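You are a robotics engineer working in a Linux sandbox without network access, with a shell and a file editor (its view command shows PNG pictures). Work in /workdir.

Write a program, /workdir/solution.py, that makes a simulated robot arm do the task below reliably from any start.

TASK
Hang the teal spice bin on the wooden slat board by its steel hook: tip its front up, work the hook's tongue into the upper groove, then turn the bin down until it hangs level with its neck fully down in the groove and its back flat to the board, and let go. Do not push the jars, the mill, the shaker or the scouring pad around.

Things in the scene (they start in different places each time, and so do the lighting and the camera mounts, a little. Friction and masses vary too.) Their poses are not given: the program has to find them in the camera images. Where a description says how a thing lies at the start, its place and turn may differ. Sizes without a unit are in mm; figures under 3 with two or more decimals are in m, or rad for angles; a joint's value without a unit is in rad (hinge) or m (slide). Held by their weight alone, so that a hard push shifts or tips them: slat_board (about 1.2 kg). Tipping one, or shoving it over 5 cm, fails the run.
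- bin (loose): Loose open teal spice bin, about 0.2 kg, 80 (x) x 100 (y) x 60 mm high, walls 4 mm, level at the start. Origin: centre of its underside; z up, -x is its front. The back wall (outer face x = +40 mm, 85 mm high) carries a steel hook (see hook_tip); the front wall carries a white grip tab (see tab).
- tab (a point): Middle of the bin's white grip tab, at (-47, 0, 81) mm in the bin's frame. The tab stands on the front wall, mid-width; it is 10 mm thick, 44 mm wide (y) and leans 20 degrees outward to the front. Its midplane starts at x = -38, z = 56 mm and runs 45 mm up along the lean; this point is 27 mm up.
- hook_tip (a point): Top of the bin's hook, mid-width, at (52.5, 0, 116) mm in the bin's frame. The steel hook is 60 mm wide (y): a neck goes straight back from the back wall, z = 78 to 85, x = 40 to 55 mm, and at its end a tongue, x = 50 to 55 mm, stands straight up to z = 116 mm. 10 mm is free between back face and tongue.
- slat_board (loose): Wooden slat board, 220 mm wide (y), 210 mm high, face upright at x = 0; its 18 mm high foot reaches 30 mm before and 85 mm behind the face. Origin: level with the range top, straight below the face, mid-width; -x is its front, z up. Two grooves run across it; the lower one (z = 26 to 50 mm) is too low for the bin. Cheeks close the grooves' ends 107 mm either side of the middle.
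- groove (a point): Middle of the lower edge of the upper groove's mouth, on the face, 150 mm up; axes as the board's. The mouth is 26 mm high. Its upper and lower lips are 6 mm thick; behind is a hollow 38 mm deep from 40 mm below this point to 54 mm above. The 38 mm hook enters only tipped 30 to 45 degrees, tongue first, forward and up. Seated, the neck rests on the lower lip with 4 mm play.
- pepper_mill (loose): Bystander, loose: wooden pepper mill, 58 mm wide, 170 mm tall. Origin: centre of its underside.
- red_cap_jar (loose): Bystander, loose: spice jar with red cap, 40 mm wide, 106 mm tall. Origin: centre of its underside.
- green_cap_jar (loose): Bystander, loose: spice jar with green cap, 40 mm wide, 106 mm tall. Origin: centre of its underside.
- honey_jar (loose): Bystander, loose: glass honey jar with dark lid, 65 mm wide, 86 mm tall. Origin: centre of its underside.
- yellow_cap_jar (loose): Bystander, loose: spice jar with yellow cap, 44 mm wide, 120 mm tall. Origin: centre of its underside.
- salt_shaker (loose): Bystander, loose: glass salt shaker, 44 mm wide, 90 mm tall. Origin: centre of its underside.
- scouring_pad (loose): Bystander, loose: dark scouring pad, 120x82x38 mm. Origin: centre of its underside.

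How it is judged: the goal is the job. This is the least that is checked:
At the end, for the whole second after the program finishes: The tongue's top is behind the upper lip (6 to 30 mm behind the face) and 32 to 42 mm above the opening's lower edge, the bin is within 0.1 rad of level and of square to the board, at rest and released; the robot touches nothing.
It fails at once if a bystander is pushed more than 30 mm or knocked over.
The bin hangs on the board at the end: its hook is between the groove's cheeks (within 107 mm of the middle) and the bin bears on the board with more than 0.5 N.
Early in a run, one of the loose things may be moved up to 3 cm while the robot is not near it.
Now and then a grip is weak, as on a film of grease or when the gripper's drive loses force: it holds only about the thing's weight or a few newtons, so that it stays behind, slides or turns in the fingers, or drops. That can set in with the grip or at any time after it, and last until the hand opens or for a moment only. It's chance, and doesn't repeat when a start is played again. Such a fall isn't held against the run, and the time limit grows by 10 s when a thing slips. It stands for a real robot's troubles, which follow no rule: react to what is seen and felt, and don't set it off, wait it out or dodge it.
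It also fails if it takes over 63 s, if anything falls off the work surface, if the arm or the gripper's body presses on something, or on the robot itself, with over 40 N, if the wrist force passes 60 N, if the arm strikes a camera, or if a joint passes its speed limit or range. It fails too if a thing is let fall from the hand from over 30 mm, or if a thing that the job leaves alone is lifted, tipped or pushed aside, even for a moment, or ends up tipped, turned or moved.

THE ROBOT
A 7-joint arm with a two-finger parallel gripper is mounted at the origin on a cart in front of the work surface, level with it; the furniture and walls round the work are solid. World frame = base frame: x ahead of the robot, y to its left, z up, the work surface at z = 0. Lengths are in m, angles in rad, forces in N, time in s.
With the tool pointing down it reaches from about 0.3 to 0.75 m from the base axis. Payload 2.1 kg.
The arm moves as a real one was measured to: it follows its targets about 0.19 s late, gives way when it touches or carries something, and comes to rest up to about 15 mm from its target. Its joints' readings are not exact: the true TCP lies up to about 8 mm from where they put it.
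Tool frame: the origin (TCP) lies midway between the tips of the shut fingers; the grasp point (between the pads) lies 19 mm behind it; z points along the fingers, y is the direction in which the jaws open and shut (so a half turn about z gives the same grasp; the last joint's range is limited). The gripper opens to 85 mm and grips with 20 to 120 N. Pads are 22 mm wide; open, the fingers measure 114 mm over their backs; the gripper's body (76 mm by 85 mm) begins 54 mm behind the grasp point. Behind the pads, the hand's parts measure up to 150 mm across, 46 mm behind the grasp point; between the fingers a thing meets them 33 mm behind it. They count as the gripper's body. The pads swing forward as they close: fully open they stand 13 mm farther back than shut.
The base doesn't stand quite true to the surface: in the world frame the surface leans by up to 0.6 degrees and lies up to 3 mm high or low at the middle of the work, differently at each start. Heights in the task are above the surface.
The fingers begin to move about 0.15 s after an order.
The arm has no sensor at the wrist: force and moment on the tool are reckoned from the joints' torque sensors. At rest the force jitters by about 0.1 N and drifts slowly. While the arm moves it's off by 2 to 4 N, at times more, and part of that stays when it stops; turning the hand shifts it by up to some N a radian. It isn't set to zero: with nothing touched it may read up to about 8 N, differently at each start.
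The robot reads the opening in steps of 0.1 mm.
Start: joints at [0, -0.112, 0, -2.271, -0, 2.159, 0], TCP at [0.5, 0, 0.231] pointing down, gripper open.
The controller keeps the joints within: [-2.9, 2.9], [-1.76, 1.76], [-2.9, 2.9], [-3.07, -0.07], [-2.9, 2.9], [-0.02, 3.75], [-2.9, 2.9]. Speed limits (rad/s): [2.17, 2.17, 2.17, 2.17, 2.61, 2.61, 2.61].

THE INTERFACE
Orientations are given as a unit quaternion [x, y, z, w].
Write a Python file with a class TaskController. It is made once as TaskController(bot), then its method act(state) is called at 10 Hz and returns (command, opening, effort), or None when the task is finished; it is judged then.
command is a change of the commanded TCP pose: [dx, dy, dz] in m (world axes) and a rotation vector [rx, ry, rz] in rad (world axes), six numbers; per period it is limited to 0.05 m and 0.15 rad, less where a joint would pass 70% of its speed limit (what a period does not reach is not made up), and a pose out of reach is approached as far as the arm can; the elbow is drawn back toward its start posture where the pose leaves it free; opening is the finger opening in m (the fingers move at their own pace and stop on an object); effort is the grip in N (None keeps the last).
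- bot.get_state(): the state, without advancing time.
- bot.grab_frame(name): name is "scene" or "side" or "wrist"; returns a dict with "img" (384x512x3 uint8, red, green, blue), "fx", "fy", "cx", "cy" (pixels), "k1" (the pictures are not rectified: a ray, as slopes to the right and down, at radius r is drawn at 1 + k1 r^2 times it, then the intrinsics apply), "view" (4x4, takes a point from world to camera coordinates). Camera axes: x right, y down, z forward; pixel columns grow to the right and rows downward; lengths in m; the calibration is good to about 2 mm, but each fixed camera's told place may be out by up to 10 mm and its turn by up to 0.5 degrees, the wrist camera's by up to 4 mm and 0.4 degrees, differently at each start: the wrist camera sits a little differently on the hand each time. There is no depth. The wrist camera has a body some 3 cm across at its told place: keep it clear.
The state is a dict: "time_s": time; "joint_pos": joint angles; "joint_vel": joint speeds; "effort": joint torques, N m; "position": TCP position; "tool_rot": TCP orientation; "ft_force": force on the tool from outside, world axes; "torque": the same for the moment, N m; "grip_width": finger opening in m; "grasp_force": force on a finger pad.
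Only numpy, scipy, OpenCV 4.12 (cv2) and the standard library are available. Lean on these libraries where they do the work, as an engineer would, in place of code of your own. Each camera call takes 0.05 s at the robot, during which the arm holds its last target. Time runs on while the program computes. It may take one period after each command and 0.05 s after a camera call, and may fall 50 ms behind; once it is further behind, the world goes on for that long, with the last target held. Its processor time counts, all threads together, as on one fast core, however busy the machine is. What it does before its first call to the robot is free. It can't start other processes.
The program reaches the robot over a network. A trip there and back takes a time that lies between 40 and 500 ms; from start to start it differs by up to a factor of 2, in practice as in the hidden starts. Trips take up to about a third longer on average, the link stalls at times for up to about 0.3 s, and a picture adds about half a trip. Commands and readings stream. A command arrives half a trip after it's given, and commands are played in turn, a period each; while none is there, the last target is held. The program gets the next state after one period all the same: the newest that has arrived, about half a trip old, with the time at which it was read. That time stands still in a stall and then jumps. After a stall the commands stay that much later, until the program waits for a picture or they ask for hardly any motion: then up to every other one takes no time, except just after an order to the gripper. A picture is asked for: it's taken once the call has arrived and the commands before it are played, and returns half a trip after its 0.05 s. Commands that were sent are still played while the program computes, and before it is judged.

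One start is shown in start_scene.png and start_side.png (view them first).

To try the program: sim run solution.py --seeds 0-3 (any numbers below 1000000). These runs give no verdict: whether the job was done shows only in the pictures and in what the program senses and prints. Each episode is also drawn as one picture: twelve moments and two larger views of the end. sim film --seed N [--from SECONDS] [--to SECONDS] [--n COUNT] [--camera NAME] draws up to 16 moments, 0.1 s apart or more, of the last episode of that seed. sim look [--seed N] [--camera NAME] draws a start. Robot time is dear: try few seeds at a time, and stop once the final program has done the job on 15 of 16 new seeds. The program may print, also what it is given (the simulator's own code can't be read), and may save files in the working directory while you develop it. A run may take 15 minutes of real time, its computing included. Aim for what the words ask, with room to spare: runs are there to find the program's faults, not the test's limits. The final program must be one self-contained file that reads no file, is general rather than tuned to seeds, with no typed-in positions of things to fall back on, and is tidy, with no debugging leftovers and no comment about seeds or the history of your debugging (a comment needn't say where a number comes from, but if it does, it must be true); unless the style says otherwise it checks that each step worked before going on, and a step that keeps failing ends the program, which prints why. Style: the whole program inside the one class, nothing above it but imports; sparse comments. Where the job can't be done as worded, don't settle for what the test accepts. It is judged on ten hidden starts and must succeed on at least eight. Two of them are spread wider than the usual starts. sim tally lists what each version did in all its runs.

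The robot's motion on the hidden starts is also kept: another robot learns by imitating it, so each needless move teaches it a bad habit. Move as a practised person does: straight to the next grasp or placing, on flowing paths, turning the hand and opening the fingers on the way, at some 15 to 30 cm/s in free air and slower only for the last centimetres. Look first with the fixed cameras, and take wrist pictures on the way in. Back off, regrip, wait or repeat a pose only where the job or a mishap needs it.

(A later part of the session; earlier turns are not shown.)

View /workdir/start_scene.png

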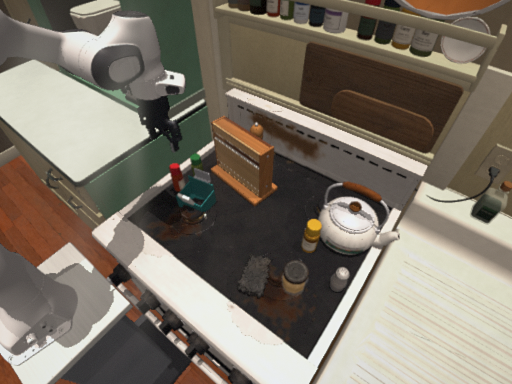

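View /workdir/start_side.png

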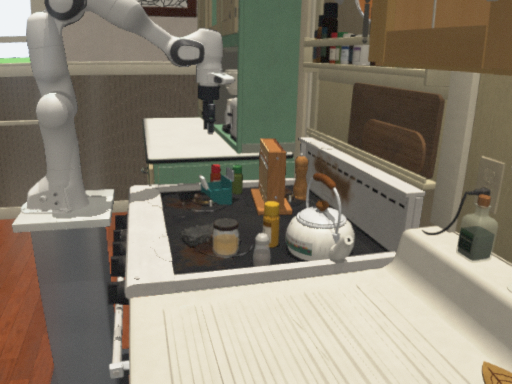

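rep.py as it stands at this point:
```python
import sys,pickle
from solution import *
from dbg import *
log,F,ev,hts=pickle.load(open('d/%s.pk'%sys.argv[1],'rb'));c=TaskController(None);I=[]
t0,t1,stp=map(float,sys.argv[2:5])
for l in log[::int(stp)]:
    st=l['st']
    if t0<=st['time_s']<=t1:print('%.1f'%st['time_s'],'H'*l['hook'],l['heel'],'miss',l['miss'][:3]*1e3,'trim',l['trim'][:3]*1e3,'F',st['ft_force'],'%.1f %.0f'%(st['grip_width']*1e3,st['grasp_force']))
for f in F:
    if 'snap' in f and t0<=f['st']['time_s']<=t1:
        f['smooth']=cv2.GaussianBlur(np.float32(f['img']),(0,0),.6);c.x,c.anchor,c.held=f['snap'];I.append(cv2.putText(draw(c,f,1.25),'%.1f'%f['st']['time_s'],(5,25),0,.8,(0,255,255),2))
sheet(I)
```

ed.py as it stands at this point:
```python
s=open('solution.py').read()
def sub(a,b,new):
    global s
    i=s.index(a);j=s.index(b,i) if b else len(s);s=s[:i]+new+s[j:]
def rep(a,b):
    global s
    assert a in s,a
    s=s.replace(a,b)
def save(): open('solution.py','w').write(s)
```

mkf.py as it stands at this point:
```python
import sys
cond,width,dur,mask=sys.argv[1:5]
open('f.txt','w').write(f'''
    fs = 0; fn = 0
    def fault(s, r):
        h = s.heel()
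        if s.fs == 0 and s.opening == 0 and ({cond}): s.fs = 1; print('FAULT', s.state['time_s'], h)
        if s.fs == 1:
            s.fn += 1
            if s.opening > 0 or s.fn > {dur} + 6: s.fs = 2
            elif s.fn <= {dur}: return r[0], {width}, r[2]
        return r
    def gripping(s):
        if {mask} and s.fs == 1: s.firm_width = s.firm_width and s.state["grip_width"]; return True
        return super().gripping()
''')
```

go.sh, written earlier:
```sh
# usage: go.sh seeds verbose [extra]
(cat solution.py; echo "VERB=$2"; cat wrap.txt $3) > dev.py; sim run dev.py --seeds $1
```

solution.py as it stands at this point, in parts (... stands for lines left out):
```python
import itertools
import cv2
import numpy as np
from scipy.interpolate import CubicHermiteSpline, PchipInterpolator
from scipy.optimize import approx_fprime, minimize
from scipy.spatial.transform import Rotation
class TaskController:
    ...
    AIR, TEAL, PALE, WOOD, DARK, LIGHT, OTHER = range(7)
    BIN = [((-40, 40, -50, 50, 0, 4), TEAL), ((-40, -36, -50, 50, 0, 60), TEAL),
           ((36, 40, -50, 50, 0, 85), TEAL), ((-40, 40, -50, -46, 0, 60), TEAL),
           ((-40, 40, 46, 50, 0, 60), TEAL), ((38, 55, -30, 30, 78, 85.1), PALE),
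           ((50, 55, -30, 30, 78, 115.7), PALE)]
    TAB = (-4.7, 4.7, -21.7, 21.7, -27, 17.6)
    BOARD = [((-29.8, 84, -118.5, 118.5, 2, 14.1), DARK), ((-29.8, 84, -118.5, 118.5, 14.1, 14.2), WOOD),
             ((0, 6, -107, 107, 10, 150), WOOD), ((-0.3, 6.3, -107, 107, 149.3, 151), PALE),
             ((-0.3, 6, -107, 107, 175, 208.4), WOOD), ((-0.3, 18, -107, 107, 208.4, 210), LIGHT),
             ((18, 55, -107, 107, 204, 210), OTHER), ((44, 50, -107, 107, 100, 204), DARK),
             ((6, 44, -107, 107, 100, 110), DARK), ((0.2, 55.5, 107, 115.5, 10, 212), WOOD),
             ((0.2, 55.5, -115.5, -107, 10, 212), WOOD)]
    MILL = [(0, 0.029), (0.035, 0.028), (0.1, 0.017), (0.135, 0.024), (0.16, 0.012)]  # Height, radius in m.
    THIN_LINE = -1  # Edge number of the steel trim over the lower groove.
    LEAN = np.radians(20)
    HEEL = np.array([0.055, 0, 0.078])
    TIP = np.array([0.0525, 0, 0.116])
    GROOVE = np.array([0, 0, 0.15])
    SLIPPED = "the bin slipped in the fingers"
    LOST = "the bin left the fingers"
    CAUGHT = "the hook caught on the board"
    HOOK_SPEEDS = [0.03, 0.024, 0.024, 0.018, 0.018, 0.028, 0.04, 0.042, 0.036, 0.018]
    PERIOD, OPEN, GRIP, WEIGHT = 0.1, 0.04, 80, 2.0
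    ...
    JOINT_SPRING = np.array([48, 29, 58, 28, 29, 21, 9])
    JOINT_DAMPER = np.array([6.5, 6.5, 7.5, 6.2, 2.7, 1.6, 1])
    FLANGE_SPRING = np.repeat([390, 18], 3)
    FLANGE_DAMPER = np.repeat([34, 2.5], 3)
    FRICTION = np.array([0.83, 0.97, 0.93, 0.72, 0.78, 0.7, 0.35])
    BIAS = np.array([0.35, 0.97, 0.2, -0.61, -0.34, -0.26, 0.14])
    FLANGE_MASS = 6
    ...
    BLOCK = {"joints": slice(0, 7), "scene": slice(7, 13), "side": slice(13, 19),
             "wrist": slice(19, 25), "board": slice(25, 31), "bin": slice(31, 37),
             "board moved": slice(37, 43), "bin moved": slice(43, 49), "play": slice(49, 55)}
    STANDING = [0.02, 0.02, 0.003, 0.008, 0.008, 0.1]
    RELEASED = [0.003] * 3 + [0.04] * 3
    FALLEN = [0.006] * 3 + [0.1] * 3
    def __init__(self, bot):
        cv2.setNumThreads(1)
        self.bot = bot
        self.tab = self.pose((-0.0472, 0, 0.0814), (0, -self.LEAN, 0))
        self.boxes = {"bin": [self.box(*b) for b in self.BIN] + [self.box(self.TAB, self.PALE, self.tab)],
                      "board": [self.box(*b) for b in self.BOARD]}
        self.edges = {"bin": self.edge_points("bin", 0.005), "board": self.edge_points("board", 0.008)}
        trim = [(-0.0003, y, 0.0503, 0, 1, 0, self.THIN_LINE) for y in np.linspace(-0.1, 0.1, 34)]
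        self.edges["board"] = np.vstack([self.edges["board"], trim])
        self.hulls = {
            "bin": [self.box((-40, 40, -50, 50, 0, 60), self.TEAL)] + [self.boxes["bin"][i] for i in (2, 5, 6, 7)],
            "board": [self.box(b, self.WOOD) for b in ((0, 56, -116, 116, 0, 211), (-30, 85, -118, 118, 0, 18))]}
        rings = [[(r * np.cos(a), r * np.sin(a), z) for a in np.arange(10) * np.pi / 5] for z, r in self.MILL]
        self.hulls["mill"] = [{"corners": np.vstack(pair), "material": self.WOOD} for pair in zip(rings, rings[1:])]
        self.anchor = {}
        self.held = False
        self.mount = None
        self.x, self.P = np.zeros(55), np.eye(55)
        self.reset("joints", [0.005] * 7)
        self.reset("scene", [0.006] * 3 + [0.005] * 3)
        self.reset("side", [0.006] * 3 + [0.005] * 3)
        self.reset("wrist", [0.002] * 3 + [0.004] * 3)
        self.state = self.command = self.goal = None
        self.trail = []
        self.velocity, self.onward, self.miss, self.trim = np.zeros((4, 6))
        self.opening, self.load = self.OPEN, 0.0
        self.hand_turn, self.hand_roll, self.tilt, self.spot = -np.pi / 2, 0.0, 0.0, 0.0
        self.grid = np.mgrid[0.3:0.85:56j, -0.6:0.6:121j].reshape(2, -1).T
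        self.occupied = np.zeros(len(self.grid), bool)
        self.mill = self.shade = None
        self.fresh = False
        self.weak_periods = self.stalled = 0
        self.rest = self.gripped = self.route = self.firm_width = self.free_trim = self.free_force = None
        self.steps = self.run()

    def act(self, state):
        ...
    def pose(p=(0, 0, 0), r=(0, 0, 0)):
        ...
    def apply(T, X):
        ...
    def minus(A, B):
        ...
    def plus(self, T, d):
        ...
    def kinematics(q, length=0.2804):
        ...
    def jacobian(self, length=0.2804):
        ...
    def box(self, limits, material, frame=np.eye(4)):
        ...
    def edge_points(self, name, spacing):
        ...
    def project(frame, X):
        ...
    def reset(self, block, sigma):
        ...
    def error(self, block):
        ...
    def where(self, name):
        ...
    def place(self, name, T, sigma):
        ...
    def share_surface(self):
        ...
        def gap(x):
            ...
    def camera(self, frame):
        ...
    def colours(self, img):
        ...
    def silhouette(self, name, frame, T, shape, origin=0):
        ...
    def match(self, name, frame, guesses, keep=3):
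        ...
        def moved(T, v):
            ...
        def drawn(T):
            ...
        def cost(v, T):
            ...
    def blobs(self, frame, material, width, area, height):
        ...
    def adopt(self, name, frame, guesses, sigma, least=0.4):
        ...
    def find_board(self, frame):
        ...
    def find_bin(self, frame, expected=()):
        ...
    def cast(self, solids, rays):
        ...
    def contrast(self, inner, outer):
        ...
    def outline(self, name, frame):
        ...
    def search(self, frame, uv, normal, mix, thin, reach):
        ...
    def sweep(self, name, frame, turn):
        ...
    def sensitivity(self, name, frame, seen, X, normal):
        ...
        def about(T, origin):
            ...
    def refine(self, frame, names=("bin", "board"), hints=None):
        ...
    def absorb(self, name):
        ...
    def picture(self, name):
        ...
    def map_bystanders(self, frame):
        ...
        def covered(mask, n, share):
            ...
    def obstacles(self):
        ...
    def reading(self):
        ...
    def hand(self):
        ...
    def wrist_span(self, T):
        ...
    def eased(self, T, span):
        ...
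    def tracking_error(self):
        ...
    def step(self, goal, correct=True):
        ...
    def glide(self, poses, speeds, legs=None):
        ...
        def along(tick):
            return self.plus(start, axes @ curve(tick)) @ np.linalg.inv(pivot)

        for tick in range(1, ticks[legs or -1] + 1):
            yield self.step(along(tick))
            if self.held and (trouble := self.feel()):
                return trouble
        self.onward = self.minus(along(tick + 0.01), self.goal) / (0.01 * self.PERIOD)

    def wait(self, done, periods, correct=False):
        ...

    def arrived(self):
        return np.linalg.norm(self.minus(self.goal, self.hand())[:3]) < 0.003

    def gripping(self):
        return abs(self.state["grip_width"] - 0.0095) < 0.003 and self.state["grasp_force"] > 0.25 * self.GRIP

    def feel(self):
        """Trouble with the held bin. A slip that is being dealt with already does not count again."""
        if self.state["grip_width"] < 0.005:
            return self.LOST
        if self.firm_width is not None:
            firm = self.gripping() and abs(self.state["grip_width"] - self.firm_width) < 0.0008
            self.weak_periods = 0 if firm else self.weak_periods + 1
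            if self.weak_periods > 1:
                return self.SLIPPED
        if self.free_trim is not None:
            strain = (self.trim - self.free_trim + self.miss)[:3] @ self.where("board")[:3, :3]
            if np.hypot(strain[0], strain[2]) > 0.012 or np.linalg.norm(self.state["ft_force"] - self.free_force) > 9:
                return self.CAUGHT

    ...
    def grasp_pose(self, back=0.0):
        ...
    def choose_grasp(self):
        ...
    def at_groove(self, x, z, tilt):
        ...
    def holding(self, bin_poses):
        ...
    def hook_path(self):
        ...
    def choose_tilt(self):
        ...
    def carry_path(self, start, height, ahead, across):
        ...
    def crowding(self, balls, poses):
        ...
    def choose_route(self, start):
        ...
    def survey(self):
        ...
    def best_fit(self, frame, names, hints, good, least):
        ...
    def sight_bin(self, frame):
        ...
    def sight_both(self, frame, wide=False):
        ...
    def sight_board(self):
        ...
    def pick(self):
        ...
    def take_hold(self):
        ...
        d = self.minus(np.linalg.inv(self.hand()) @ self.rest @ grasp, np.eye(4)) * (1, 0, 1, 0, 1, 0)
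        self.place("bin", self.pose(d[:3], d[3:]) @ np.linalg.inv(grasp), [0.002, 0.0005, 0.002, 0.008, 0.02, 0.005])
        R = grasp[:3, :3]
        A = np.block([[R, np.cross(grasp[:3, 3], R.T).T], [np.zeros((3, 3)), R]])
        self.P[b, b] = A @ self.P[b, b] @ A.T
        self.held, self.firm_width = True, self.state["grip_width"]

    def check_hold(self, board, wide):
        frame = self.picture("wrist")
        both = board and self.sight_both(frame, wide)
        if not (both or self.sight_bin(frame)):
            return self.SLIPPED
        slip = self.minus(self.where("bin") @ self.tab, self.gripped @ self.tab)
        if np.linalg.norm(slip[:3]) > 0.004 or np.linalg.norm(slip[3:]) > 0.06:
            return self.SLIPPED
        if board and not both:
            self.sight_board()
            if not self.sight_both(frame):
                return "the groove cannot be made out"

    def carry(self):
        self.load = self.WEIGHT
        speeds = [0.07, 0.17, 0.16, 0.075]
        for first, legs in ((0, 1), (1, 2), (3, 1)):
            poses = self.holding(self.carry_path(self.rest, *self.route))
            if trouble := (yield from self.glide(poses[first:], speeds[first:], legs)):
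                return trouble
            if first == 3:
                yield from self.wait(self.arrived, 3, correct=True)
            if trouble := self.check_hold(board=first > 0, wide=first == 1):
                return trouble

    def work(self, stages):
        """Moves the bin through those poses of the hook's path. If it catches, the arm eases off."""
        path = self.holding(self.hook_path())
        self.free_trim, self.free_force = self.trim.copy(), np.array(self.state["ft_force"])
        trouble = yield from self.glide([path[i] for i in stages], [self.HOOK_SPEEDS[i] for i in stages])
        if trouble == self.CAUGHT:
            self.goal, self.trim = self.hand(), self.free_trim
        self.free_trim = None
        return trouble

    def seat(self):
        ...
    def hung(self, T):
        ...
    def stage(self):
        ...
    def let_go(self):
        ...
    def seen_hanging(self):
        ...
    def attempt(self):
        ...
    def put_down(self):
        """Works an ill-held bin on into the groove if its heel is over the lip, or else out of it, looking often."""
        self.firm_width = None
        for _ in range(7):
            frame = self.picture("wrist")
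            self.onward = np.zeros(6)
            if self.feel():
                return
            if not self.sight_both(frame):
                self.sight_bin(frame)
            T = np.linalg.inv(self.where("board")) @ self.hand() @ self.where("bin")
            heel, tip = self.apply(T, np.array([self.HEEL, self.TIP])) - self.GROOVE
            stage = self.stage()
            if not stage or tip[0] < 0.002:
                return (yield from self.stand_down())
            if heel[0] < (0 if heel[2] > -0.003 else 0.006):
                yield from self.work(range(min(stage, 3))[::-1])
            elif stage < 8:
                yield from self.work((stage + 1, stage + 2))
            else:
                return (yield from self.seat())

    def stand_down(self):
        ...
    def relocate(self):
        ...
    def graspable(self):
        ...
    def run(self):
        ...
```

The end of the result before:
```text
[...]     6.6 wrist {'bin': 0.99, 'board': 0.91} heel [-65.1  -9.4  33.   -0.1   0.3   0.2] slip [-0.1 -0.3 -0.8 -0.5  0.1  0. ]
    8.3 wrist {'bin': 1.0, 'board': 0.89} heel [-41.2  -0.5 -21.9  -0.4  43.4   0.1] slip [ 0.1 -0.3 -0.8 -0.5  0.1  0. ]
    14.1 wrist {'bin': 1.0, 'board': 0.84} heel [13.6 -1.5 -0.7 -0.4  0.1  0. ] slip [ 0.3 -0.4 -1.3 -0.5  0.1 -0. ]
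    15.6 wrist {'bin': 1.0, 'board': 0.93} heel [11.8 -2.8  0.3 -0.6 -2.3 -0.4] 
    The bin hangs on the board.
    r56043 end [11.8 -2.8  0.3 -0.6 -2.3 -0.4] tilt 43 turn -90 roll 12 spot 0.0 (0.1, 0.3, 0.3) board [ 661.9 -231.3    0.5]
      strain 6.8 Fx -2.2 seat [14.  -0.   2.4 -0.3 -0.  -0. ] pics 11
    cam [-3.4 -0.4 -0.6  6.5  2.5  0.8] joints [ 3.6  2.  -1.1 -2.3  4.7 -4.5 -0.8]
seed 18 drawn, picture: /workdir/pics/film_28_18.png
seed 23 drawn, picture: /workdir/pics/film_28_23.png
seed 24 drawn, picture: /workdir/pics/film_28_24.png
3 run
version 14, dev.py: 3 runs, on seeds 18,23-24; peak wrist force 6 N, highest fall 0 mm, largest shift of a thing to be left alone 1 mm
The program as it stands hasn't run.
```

```bash
cd /workdir && export OMP_NUM_THREADS=1; python3 rep.py r56043 0 9 1000 >/dev/null; cp t.png t2.png; python3 rep.py r56908 7.5 14.5 2;python3 rep.py r56908 0 17 1000 >/dev/null
```

View /workdir/t.png

View /workdir/t2.png

```text
7.9 H [-41.   -0.1 -20.    0.4  43.6   0.3] miss [-3.3  0.5  2.2] trim [-1.5  0.2 -0.5] F [-6.8  4.5 -1.7] 9.0 78
8.1 H [-41.8  -0.5 -18.9   0.3  43.5   0.3] miss [-0.3  0.1  1.9] trim [-1.7  0.2  0.1] F [-6.5  4.  -1.5] 9.0 78
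8.3 H [-39.6  -0.  -17.    0.1  43.2   0.3] miss [ 0.2 -0.2  0.6] trim [-1.7  0.2  0.4] F [-7.9  3.6 -2.1] 9.0 78
8.5 H [-32.9   0.7 -13.7  -0.1  42.9   0.3] miss [ 0.5 -0.7 -1.3] trim [-1.5  0.   0.1] F [-7.1  4.1 -2.6] 9.0 78
8.7 H [-26.7   1.9 -12.9   0.3  42.7   0. ] miss [ 0.6 -1.8 -0.7] trim [-1.4 -0.4 -0.1] F [-7.8  5.2 -2. ] 9.0 78
8.9 H [-21.8   0.4 -12.3   0.4  42.8  -0.2] miss [ 0.4 -0.6  0.1] trim [-1.3 -0.7 -0.1] F [-8.3  5.4 -2.8] 9.0 78
9.1 H [-17.5  -1.3 -10.3   0.1  42.9  -0.2] miss [0.4 1.1 0.1] trim [-1.1 -0.5 -0.1] F [-8.4  4.7 -3.3] 9.0 78
9.3 H [-13.6  -0.9  -7.9  -0.2  43.   -0.1] miss [0.4 0.7 0.1] trim [-1.  -0.3 -0.1] F [-8.4  4.  -3.4] 9.0 78
9.5 H [-10.4   0.7  -5.8   0.   43.   -0. ] miss [ 0.1 -0.7  0.4] trim [-1.  -0.3  0. ] F [-8.6  4.  -3. ] 9.0 78
9.7 H [-8.1  1.4 -3.5  0.4 43.  -0. ] miss [-0.  -1.3  0.6] trim [-1.  -0.7  0.2] F [-9.1  3.8 -3.1] 9.0 78
9.9 H [-6.2 -0.4 -0.7  0.2 43.  -0. ] miss [0.3 0.4 0.3] trim [-0.9 -0.7  0.3] F [-8.8  3.9 -3. ] 9.0 78
10.1 H [-4.  -1.1  2.1 -0.1 43.  -0. ] miss [ 0.5  1.  -0.1] trim [-0.8 -0.5  0.3] F [-8.1  4.5 -3.4] 9.0 78
10.3 H [ 1.2  0.6  2.6 -0.2 42.1  0.2] miss [-1.4 -0.3  0.7] trim [-0.9 -0.4  0.4] F [-6.9  3.  -2.9] 9.0 78
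10.5 H [ 6.1  2.1  1.9  0.1 39.8  0.3] miss [-4.1 -1.5  2.2] trim [-1.9 -0.8  0.9] F [-7.2  4.  -1.7] 9.0 78
10.7 H [ 7.2  1.4  3.6  0.1 37.7  0.3] miss [-3.7 -0.9  1.1] trim [-2.9 -1.1  1.3] F [-7.5  4.3 -1.4] 9.0 78
10.9 H [ 7.9 -0.3  5.4  0.  34.9  0.1] miss [-2.5  0.4 -0. ] trim [-3.6 -1.   1.3] F [-6.2  4.2 -1.8] 9.0 78
11.1 H [ 8.2 -0.5  5.9  0.1 31.9 -0. ] miss [-1.1  0.3 -0.3] trim [-3.9 -0.9  1.3] F [-6.1  3.4 -1.8] 9.0 78
11.3 H [ 8.9 -0.2  5.7  0.3 28.3 -0.2] miss [-0.2 -0.3 -0.1] trim [-4.  -1.   1.3] F [-6.7  3.1 -0.9] 9.0 78
11.5 H [ 8.9 -0.6  5.5  0.2 24.  -0.2] miss [ 1.3 -0.2 -0.2] trim [-3.8 -1.   1.2] F [-6.1  3.9 -0.8] 9.0 78
11.7 H [ 8.7 -0.8  5.6  0.  20.3 -0.2] miss [ 2.6 -0.1 -0.3] trim [-3.3 -1.   1.2] F [-6.   3.9 -1.5] 9.0 78
11.9 H [ 9.2 -0.5  5.5 -0.1 16.5 -0.2] miss [ 2.7 -0.3 -0.2] trim [-2.7 -1.1  1.1] F [-6.6  4.  -0.8] 9.0 78
12.1 H [ 9.7 -0.5  5.2 -0.2 13.  -0.1] miss [ 2.6 -0.2  0. ] trim [-2.1 -1.2  1.1] F [-6.4  4.5 -1.1] 9.0 78
12.3 H [10.6 -0.6  4.9 -0.3  9.4 -0.1] miss [ 2.1 -0.1 -0. ] trim [-1.6 -1.2  1.1] F [-6.7  4.2 -2. ] 9.0 78
12.5 H [11.1 -1.2  4.4 -0.4  5.7 -0.1] miss [2.  0.5 0.2] trim [-1.1 -1.1  1.1] F [-6.  5. -2.] 9.9 15
12.7 H [12.3 -1.2  5.  -0.4  2.5 -0.1] miss [ 1.5  0.5 -0.2] trim [-0.7 -0.9  1.1] F [-5.7  4.7 -2.6] 8.9 80
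12.8  [12.5 -0.9  5.1 -0.4  2.  -0.1] miss [ 1.9  0.4 -1.3] trim [-0.4 -0.9  0.9] F [-6.1  4.7 -2.7] 8.9 80
13.1  [12.7 -0.9  5.3 -0.1 -0.1 -0.1] miss [ 2.7  0.4 -2.1] trim [-0.4 -0.9  0.9] F [-9.5  5.4  0.2] 8.9 81
13.3  [12.7 -0.9  5.4 -0.1 -0.2 -0.1] miss [ 2.9  0.4 -3.4] trim [-0.4 -0.9  0.9] F [-9.9  5.4  0.6] 8.9 81
13.8  [14.  -0.5  0.8  0.2 -0.1 -0.1] miss [ 3.1  0.5 -6.4] trim [-0.4 -0.9  0.9] F [-10.6   5.1   2.8] 8.9 81
14.0  [14.  -0.5  0.8  0.2 -0.1 -0.1] miss [ 3.2  0.3 -6. ] trim [-0.4 -0.9  0.9] F [-6.3  5.5 -1.1] 14.9 1
14.2  [14.  -0.5  0.8  0.2 -0.1 -0.1] miss [ 3.3  0.6 -2. ] trim [ 0.3 -0.8  0.2] F [-6.5  5.2 -1.6] 39.9 0
14.4  [14.  -0.5  0.8  0.2 -0.1 -0.1] miss [1.8 0.7 0.4] trim [ 0.5 -0.7  0.3] F [-6.9  4.6 -3.1] 40.0 0
```

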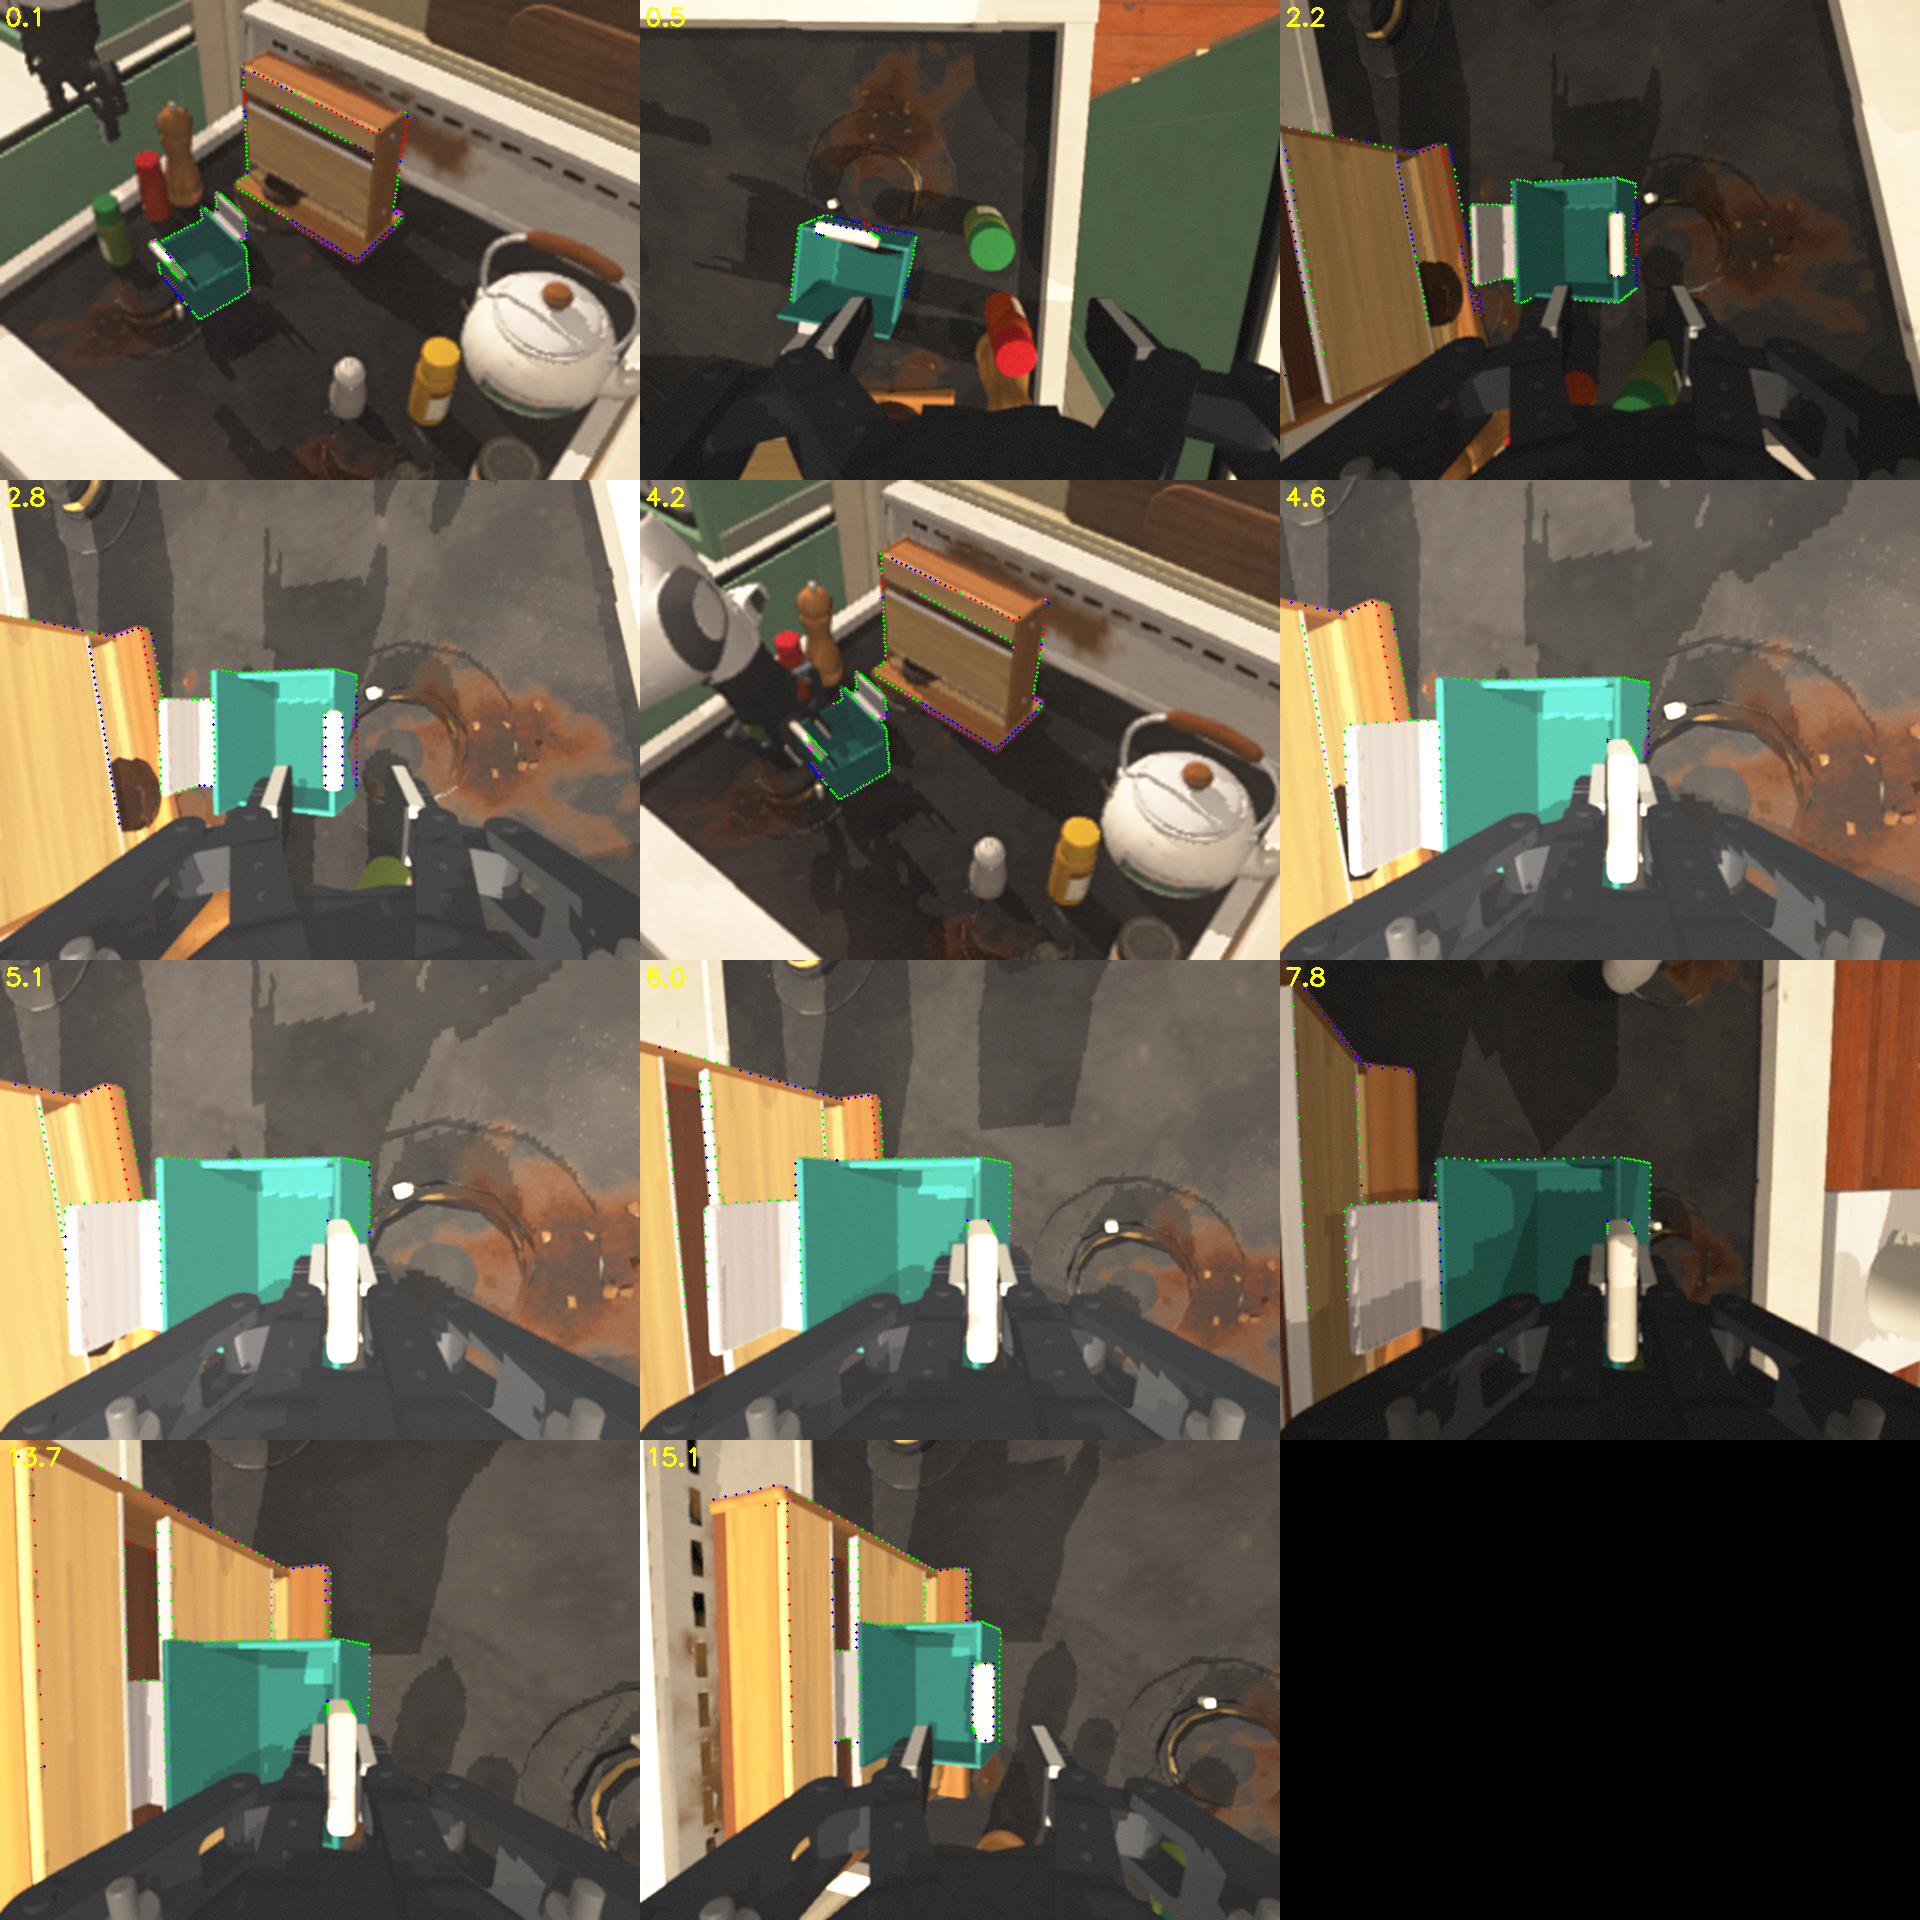

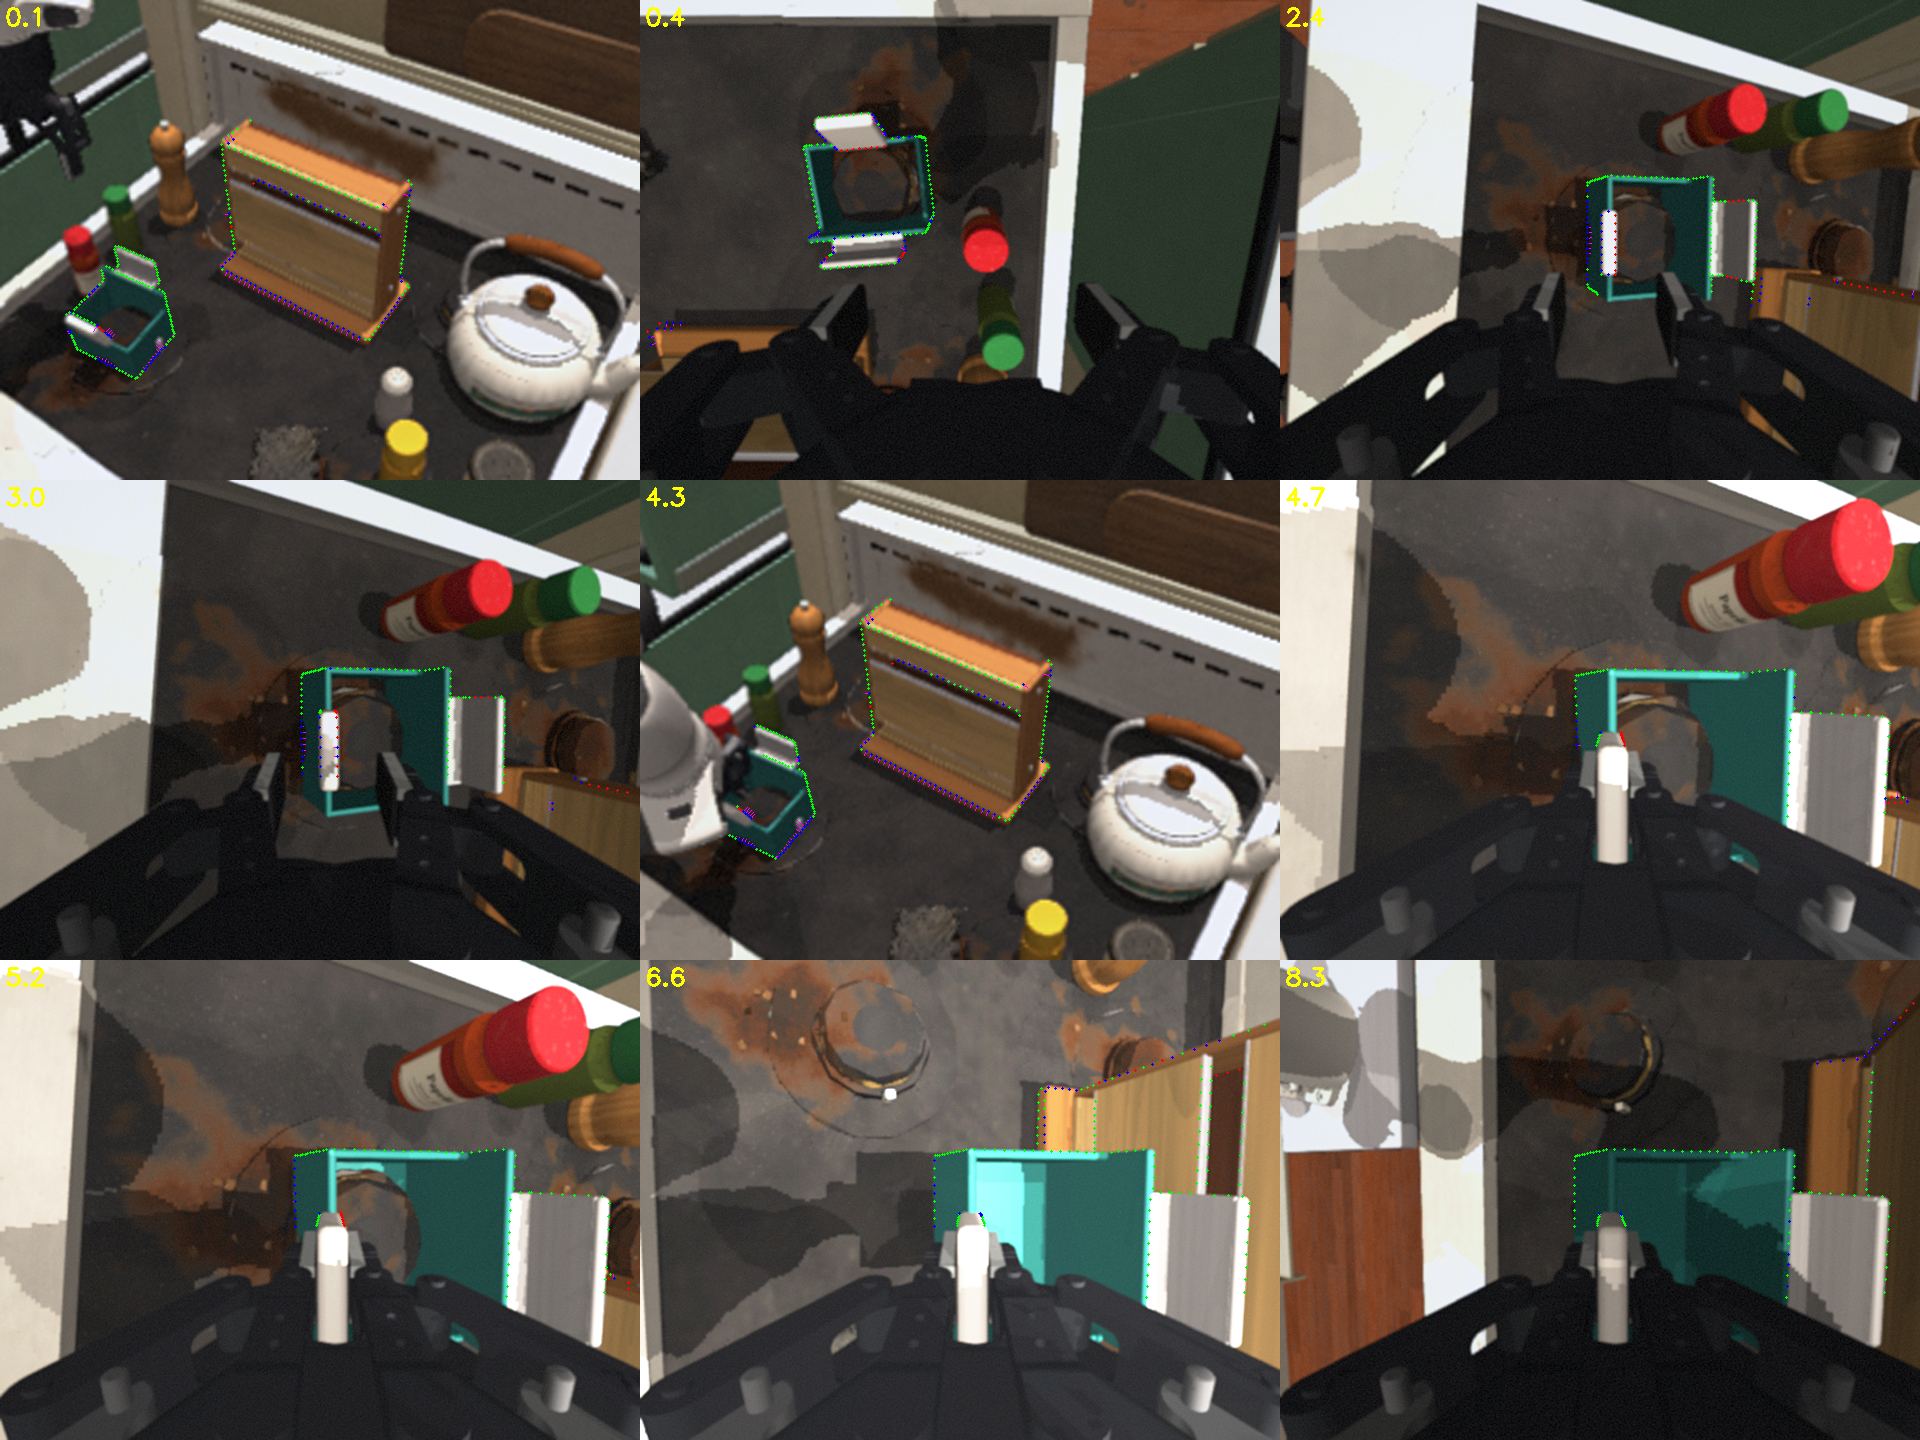

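```bash
cd /workdir && export OMP_NUM_THREADS=1 && python3 - <<'E'
from ed import *
sub("        if self.firm_width is not None:","        if self.free_trim is not None",'''        if self.firm_width is not None and not self.firm():
            return self.SLIPPED
''')
rep('''    def feel(self):''','''    def firm(self):
        return self.state["grasp_force"] > 0.6 * self.GRIP and abs(self.state["grip_width"] - self.firm_width) < 0.0008

    def feel(self):''')
rep("self.weak_periods = self.stalled = 0","self.stalled = self.passed = 0")
rep('''            if self.held and (trouble := self.feel()):
                return trouble
''','''            if self.held and (trouble := self.feel()):
                self.passed, self.onward = np.searchsorted(ticks, tick) - 1, np.zeros(6)
                return trouble
''')
rep('''            self.onward = np.zeros(6)
            if self.feel():''','''            if self.feel():''')
rep('''        self.firm_width = None
        for _ in range(7):''','''        self.firm_width, self.onward = None, np.zeros(6)
        for _ in range(7):''')
sub("    def check_hold","        if board and not both",'''    def slid(self, distance, angle):
        slip = self.minus(self.where("bin") @ self.tab, self.gripped @ self.tab)
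        return np.linalg.norm(slip[:3]) > distance or np.linalg.norm(slip[3:]) > angle

    def convey(self, bin_poses, speeds, legs=None):
        """Glides with the bin. If the grip gave way for a moment only, goes on with the bin as it now sits."""
        trouble = yield from self.glide(self.holding(bin_poses), speeds, legs)
        if trouble != self.SLIPPED or not self.sight_bin(self.picture("wrist")):
            return trouble
        if not self.firm() or self.slid(0.013, 0.15):
            return trouble
        self.gripped, n = self.where("bin"), self.passed
        return (yield from self.glide(self.holding(bin_poses[n:]), speeds[n:], legs and legs - n))

    def check_hold(self, board, wide):
        frame = self.picture("wrist")
        both = board and self.sight_both(frame, wide)
        if not (both or self.sight_bin(frame)) or self.slid(0.004, 0.06):
            return self.SLIPPED
''')
rep('''            poses = self.holding(self.carry_path(self.rest, *self.route))
            if trouble := (yield from self.glide(''','''            poses = self.carry_path(self.rest, *self.route)
            if trouble := (yield from self.convey(''')
rep("path = self.holding(self.hook_path())","path = self.hook_path()")
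rep("self.glide([path[i] for i in stages]","self.convey([path[i] for i in stages]")
rep('self.state["grasp_force"] > 0.25 * self.GRIP','self.state["grasp_force"] > 0.6 * self.GRIP')
rep('return self.state["grasp_force"] > 0.6 * self.GRIP and abs(self.state["grip_width"] - self.firm','return self.gripping() and abs(self.state["grip_width"] - self.firm')
save()
import pickle,glob,numpy as np
for n in sorted(glob.glob('d/r*.pk')):
    try: log=pickle.load(open(n,'rb'))[0]
    except Exception: continue
    k=[l['held'] for l in log].index(True);print(n,[(round(l['st']['grip_width']*1e3,1),round(l['st']['grasp_force'])) for l in log[k-4:k+3]],np.percentile([l['st']['grasp_force'] for l in log if l['held']],[0,5,100]).round())
E
python3 mkf.py "s.free_trim is not None and h[0]>-20" 0.0108 1 0; sh go.sh 16 1 f.txt | sed -n '1,2p;/FAULT/,$p'
python3 mkf.py "s.free_trim is not None and h[0]>-30" 0.0108 2 1; sh go.sh 32 1 f.txt | sed -n '1,2p;/FAULT/,$p'; sim tally | tail -3
```

```text
d/r55762.pk [(40.0, 0), (40.0, 0), (40.0, 0), (40.0, 0), (9.5, 38), (9.0, 79), (9.0, 78)] [ 1.  1. 81.]
d/r55963.pk [(40.0, 0), (40.0, 0), (40.0, 0), (40.0, 0), (9.0, 80), (9.0, 79), (9.0, 79)] [78. 78. 80.]
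d/r56043.pk [(40.0, 0), (40.0, 0), (40.0, 0), (40.0, 0), (9.0, 80), (9.0, 79), (9.0, 79)] [79. 79. 80.]
d/r56353.pk [(40.0, 0), (40.0, 0), (40.0, 0), (40.0, 0), (9.0, 78), (9.0, 78), (9.0, 78)] [78. 78. 78.]
d/r56617.pk [(40.0, 0), (40.0, 0), (40.0, 0), (40.0, 0), (9.0, 79), (9.0, 79), (9.0, 79)] [ 0. 78. 79.]
d/r56626.pk [(40.0, 0), (40.0, 0), (40.0, 0), (40.0, 0), (9.0, 79), (9.0, 78), (9.0, 78)] [78. 78. 79.]
d/r56666.pk [(40.0, 0), (40.0, 0), (40.0, 0), (40.0, 0), (9.5, 37), (9.0, 79), (9.0, 79)] [37. 78. 80.]
d/r56671.pk [(40.0, 0), (40.0, 0), (40.0, 0), (40.0, 0), (9.0, 79), (9.0, 79), (9.0, 79)] [ 0.  0. 79.]
d/r56733.pk [(40.0, 0), (40.0, 0), (40.0, 0), (40.0, 0), (9.0, 79), (9.0, 79), (9.0, 79)] [79. 79. 79.]
d/r56908.pk [(40.0, 0), (40.0, 0), (40.0, 0), (40.0, 0), (9.0, 78), (9.0, 78), (9.0, 78)] [15. 78. 81.]
d/r57016.pk [(40.0, 0), (40.0, 0), (40.0, 0), (10.4, 0), (9.0, 78), (9.0, 79), (9.0, 79)] [ 0.  0. 79.]
seed 16: ran (29.04 s, 0.47 s of it while the program computed)
  peaks (forces smoothed over 0.04 s; joint_speed as a share of its limit): {'wrist_N': 5.98, 'joint_speed': 0.66}
    FAULT 9.5917 [-19.8  -0.7 -11.9  -0.2  43.   -0.1]
    10.1 wrist {'bin': 1.0} heel [-15.8  -1.8 -17.   -0.6  42.8  -0. ] slip [ 1.8 -0.8 14.5  0.3 -0.2 -0.4]
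    At 10.1 s the bin slipped in the fingers.
    10.3 wrist {'bin': 1.0, 'board': 0.7} heel [-15.8  -2.3 -16.7  -0.4  42.8   0.2] slip [ 1.6 -0.9 14.8  0.4 -0.2 -0.4]
    10.3 wrist {'bin': 1.0, 'board': 0.31} heel [  3.7  -4.2 -17.   -4.5  43.1   9.9] slip [ 1.9 -0.8 14.7  0.3 -0.1 -0.4]
    10.3 wrist {'bin': 1.0, 'board': 0.74} heel [-15.7  -2.4 -16.7  -0.4  42.8   0.2] slip [ 1.6 -0.9 14.8  0.4 -0.2 -0.4]
    11.5 wrist {'bin': 1.0, 'board': 1.0} heel [-44.   -0.5 -17.7  -0.2  42.9   0.2] slip [ 1.6 -0.8 14.9  0.4 -0.2 -0.4]
    14.6 wrist {'bin': 0.87} heel [-83.5   1.  -73.   -0.2  -0.2  -0.4] 
    14.6 wrist {'bin': 0.88} heel [-83.5   1.  -73.   -0.2  -0.2  -0.5] 
    14.6 wrist {'bin': 0.88} heel [-83.7   0.9 -72.9  -0.2  -0.2  -0.5] 
    14.6 wrist {'bin': 0.88} heel [-83.5   0.9 -73.   -0.4  -0.3  -0.6] 
    14.6 wrist {'bin': 0.45} heel [-5.2  5.3  7.8  0.2 -0.7 -0.3] 
    14.6 wrist {'bin': 0.38} heel [-6.1  1.6  8.5  0.4 -0.6 -0.2] 
    14.6 wrist {'bin': 0.12} heel [-232.2  -42.5  -71.9    0.2   -0.4   30.7] 
    14.6 wrist {'bin': 0.12} heel [-234.9  -47.9  -70.3    1.    -2.1   25.7] 
    15.2 wrist {'bin': 0.87} heel [-83.7   1.  -73.   -0.3  -0.3  -0.6] 
    16.7 scene {'board': 0.93} heel [-83.7   1.1 -72.9  -0.4  -0.3  -0.6] 
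    17.2 wrist {'bin': 0.98} heel [-84.    1.3 -71.9  -0.   -0.7  -0.3] slip [ 1.7 -0.1  2.6  0.1 -0.8 -0.5]
    17.8 wrist {'bin': 0.98} heel [-83.4   0.2 -51.7  -0.5  -0.2  -0.5] slip [-0.  -0.  -0.1 -0.1 -0.   0. ]
    18.5 wrist {'bin': 0.96, 'board': 1.0} heel [-63.4  -0.3  32.2   0.2  -0.   -0.3] slip [-0.1 -0.  -0.3 -0.1  0.   0. ]
    20.3 wrist {'bin': 0.99, 'board': 1.0} heel [-40.2   1.  -22.3   0.2  43.5   0.1] slip [-0.1 -0.  -0.2 -0.1  0.   0. ]
    26.3 wrist {'bin': 0.99, 'board': 0.88} heel [13.  -1.   0.3 -0.2 -0.2  0. ] slip [-0.3 -0.  -0.5 -0.1 -0.  -0. ]
    27.7 wrist {'bin': 0.98, 'board': 0.9} heel [11.9 -1.1  0.1 -0.1 -2.4  0. ] 
    The bin hangs on the board.
    r56836 end [11.9 -1.1  0.1 -0.1 -2.4  0. ] tilt 43 turn -90 roll 0 spot 0.0 (0.1, 0.3, 0.3) board [ 717.7 -125.1    0.7]
      strain 7.8 Fx -3.2 seat [13.3 -0.4  1.9 -0.2 -0.2  0. ] pics 21
    cam [-0.9  0.5 -1.4 -0.7  3.6  2.8] joints [  2.2   1.8   0.1  -4.2   5.7 -12.2  -0.8]
seed 16 drawn, picture: /workdir/pics/film_29_16.png
1 run
seed 32: ran (27.98 s, 0.64 s of it while the program computed)
  peaks (forces smoothed over 0.04 s; joint_speed as a share of its limit): {'wrist_N': 3.54, 'joint_speed': 0.65}
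    FAULT 9.075 [-29.2 -21.6 -14.4  -0.   42.7  -0.1]
    At 9.6 s the bin left the fingers.
    11.5 wrist {'bin': 0.04} heel [-17.  -19.4 -12.4  -0.3  44.7   3.3] 
    11.5 wrist {'bin': 0.08} heel [-10.2 -20.8 -14.3   1.   47.7   2.2] 
    11.5 wrist {'bin': 0.0} heel [ 155.5 -262.2   -8.2   33.1   33.6  -84.9] 
    11.5 wrist {'bin': 0.0} heel [ 155.5 -262.2   -8.2   33.1   33.6  -84.9] 
    11.5 wrist {'bin': 0.13} heel [ 14.7 -20.5  -0.5  -0.6  -0.9   0.3] 
    11.5 wrist {'bin': 0.15} heel [ 19.2 -20.3  -1.4   0.1   1.1   0.6] 
    11.5 wrist {'bin': 0.11} heel [-171.8   -5.4  -75.1    2.5    1.3    1.8] 
    11.5 wrist {'bin': 0.1} heel [-176.7   -5.9  -76.4   -0.    -1.2    1. ] 
    11.7 scene {'board': 0.98} heel [-18.2 -21.   -7.5   0.1  42.9   0.1] 
    11.7 scene {'bin': 0.31} heel [ -6.4 -29.1  16.1  -7.   30.6 -11.2] 
    11.7 scene {'bin': 0.18} heel [ -6.5 -38.6  14.1 -15.   29.2 -23.3] 
    11.7 scene {'bin': 0.06} heel [ 166.2 -261.3   -5.4   32.3   36.5  -80.9] 
    11.7 scene {'bin': 0.07} heel [ 162.8 -261.8   -4.1   33.7   35.3  -81.8] 
    11.7 scene {'bin': 0.29} heel [ 10.  -26.7  12.1   0.3  -9.5  -0.5] 
    11.7 scene {'bin': 0.29} heel [  7.4 -12.5  10.6  -8.8 -10.3  -1.3] 
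    11.7 scene {'bin': 0.32} heel [-175.4   -0.1  -59.3   13.5    1.2    5.1] 
    11.7 scene {'bin': 0.28} heel [-176.9   -3.4  -54.7   25.9   -0.9   13.4] 
    11.7 scene {'bin': 0.86} heel [-145.7   41.2  -72.7   -1.1   -0.    12.7] 
    11.7 scene {'bin': 0.86} heel [-145.7   41.1  -72.8   -1.    -0.    12.8] 
    11.7 scene {'bin': 0.48} heel [-248.5    1.6  -73.8   17.6   12.6 -160.3] 
    11.7 scene {'bin': 0.48} heel [-250.5   -2.   -69.4   16.4   13.2 -159.5] 
    11.7 scene {'bin': 0.43} heel [-129.6   50.8  -99.   -88.5    7.9   -9.2] 
    11.7 scene {'bin': 0.44} heel [-129.1   52.   -99.3  -88.     7.3   -9.2] 
    11.7 scene {'bin': 0.43} heel [-225.2   73.7 -101.6   27.2  119.   111.4] 
    11.7 scene {'bin': 0.42} heel [-224.9   73.9 -102.4   25.6  119.8  110.5] 
    12.7 wrist {'bin': 0.8} heel [-147.6   40.8  -70.9   -0.6   -1.    13.1] 
    13.3 wrist {'bin': 0.82} heel [-147.1   41.1  -72.7   -0.6   -0.5   13.1] 
    14.7 scene {'board': 0.97} heel [-146.9   41.2  -72.7   -0.6   -0.5   13.1] 
    15.0 wrist {'bin': 0.81} heel [-147.3   41.5  -70.9   -0.4   -1.3   12.8] slip [ 1.9 -0.3  0.3  0.2 -6.1 -0.1]
    15.6 wrist {'bin': 0.87} heel [-142.5   42.6  -46.5   -1.1   -0.4   12.8] slip [-0.7  0.1 -0.5 -0.2  0.2  0.3]
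    17.4 wrist {'bin': 0.98, 'board': 0.72} heel [-60.  -24.5 125.2  -0.1   1.1  -0.5] slip [-0.3  0.1 -1.5 -0.4  0.2  0.2]
    17.4 wrist {'bin': 0.98, 'board': 0.77} heel [-60.  -24.5 125.2  -0.1   1.1  -0.5] slip [-0.3  0.1 -1.5 -0.4  0.2  0.2]
    19.1 wrist {'bin': 0.98, 'board': 0.86} heel [-40.3 -24.8 -19.5  -0.1  42.7  -0.1] slip [-0.3  0.1 -1.5 -0.4  0.2  0.2]
    25.2 wrist {'bin': 0.98, 'board': 0.95} heel [ 12.6 -23.5   0.8  -0.2  -1.    0.1] slip [-0.2  0.1 -1.4 -0.4  0.1  0.2]
    26.6 wrist {'bin': 0.98, 'board': 0.94} heel [ 12.7 -24.8  -1.1  -0.5  -1.8  -0.4] 
    The bin hangs on the board.
    r57956 end [ 12.7 -24.8  -1.1  -0.5  -1.8  -0.4] tilt 43 turn -90 roll 6 spot -0.023 (0.2, 0, 0) board [ 698.1 -188.3    2.6]
      strain 10.9 Fx -1.6 seat [ 12.2 -22.6   2.9  -0.2  -1.2   0.1] pics 20
    cam [-0.3  0.5 -1.2  3.5  0.1  3.5] joints [  3.2   0.6  -1.5  -3.9   6.6 -10.5  -3.8]
seed 32 drawn, picture: /workdir/pics/film_30_32.png
1 run
version 15, dev.py: 1 runs, on seeds 16; peak wrist force 6 N, highest fall 0 mm, largest shift of a thing to be left alone 1 mm
version 16, dev.py: 1 runs, on seeds 32; peak wrist force 4 N, highest fall 61 mm, largest shift of a thing to be left alone 1 mm
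The program as it stands hasn't run.
```

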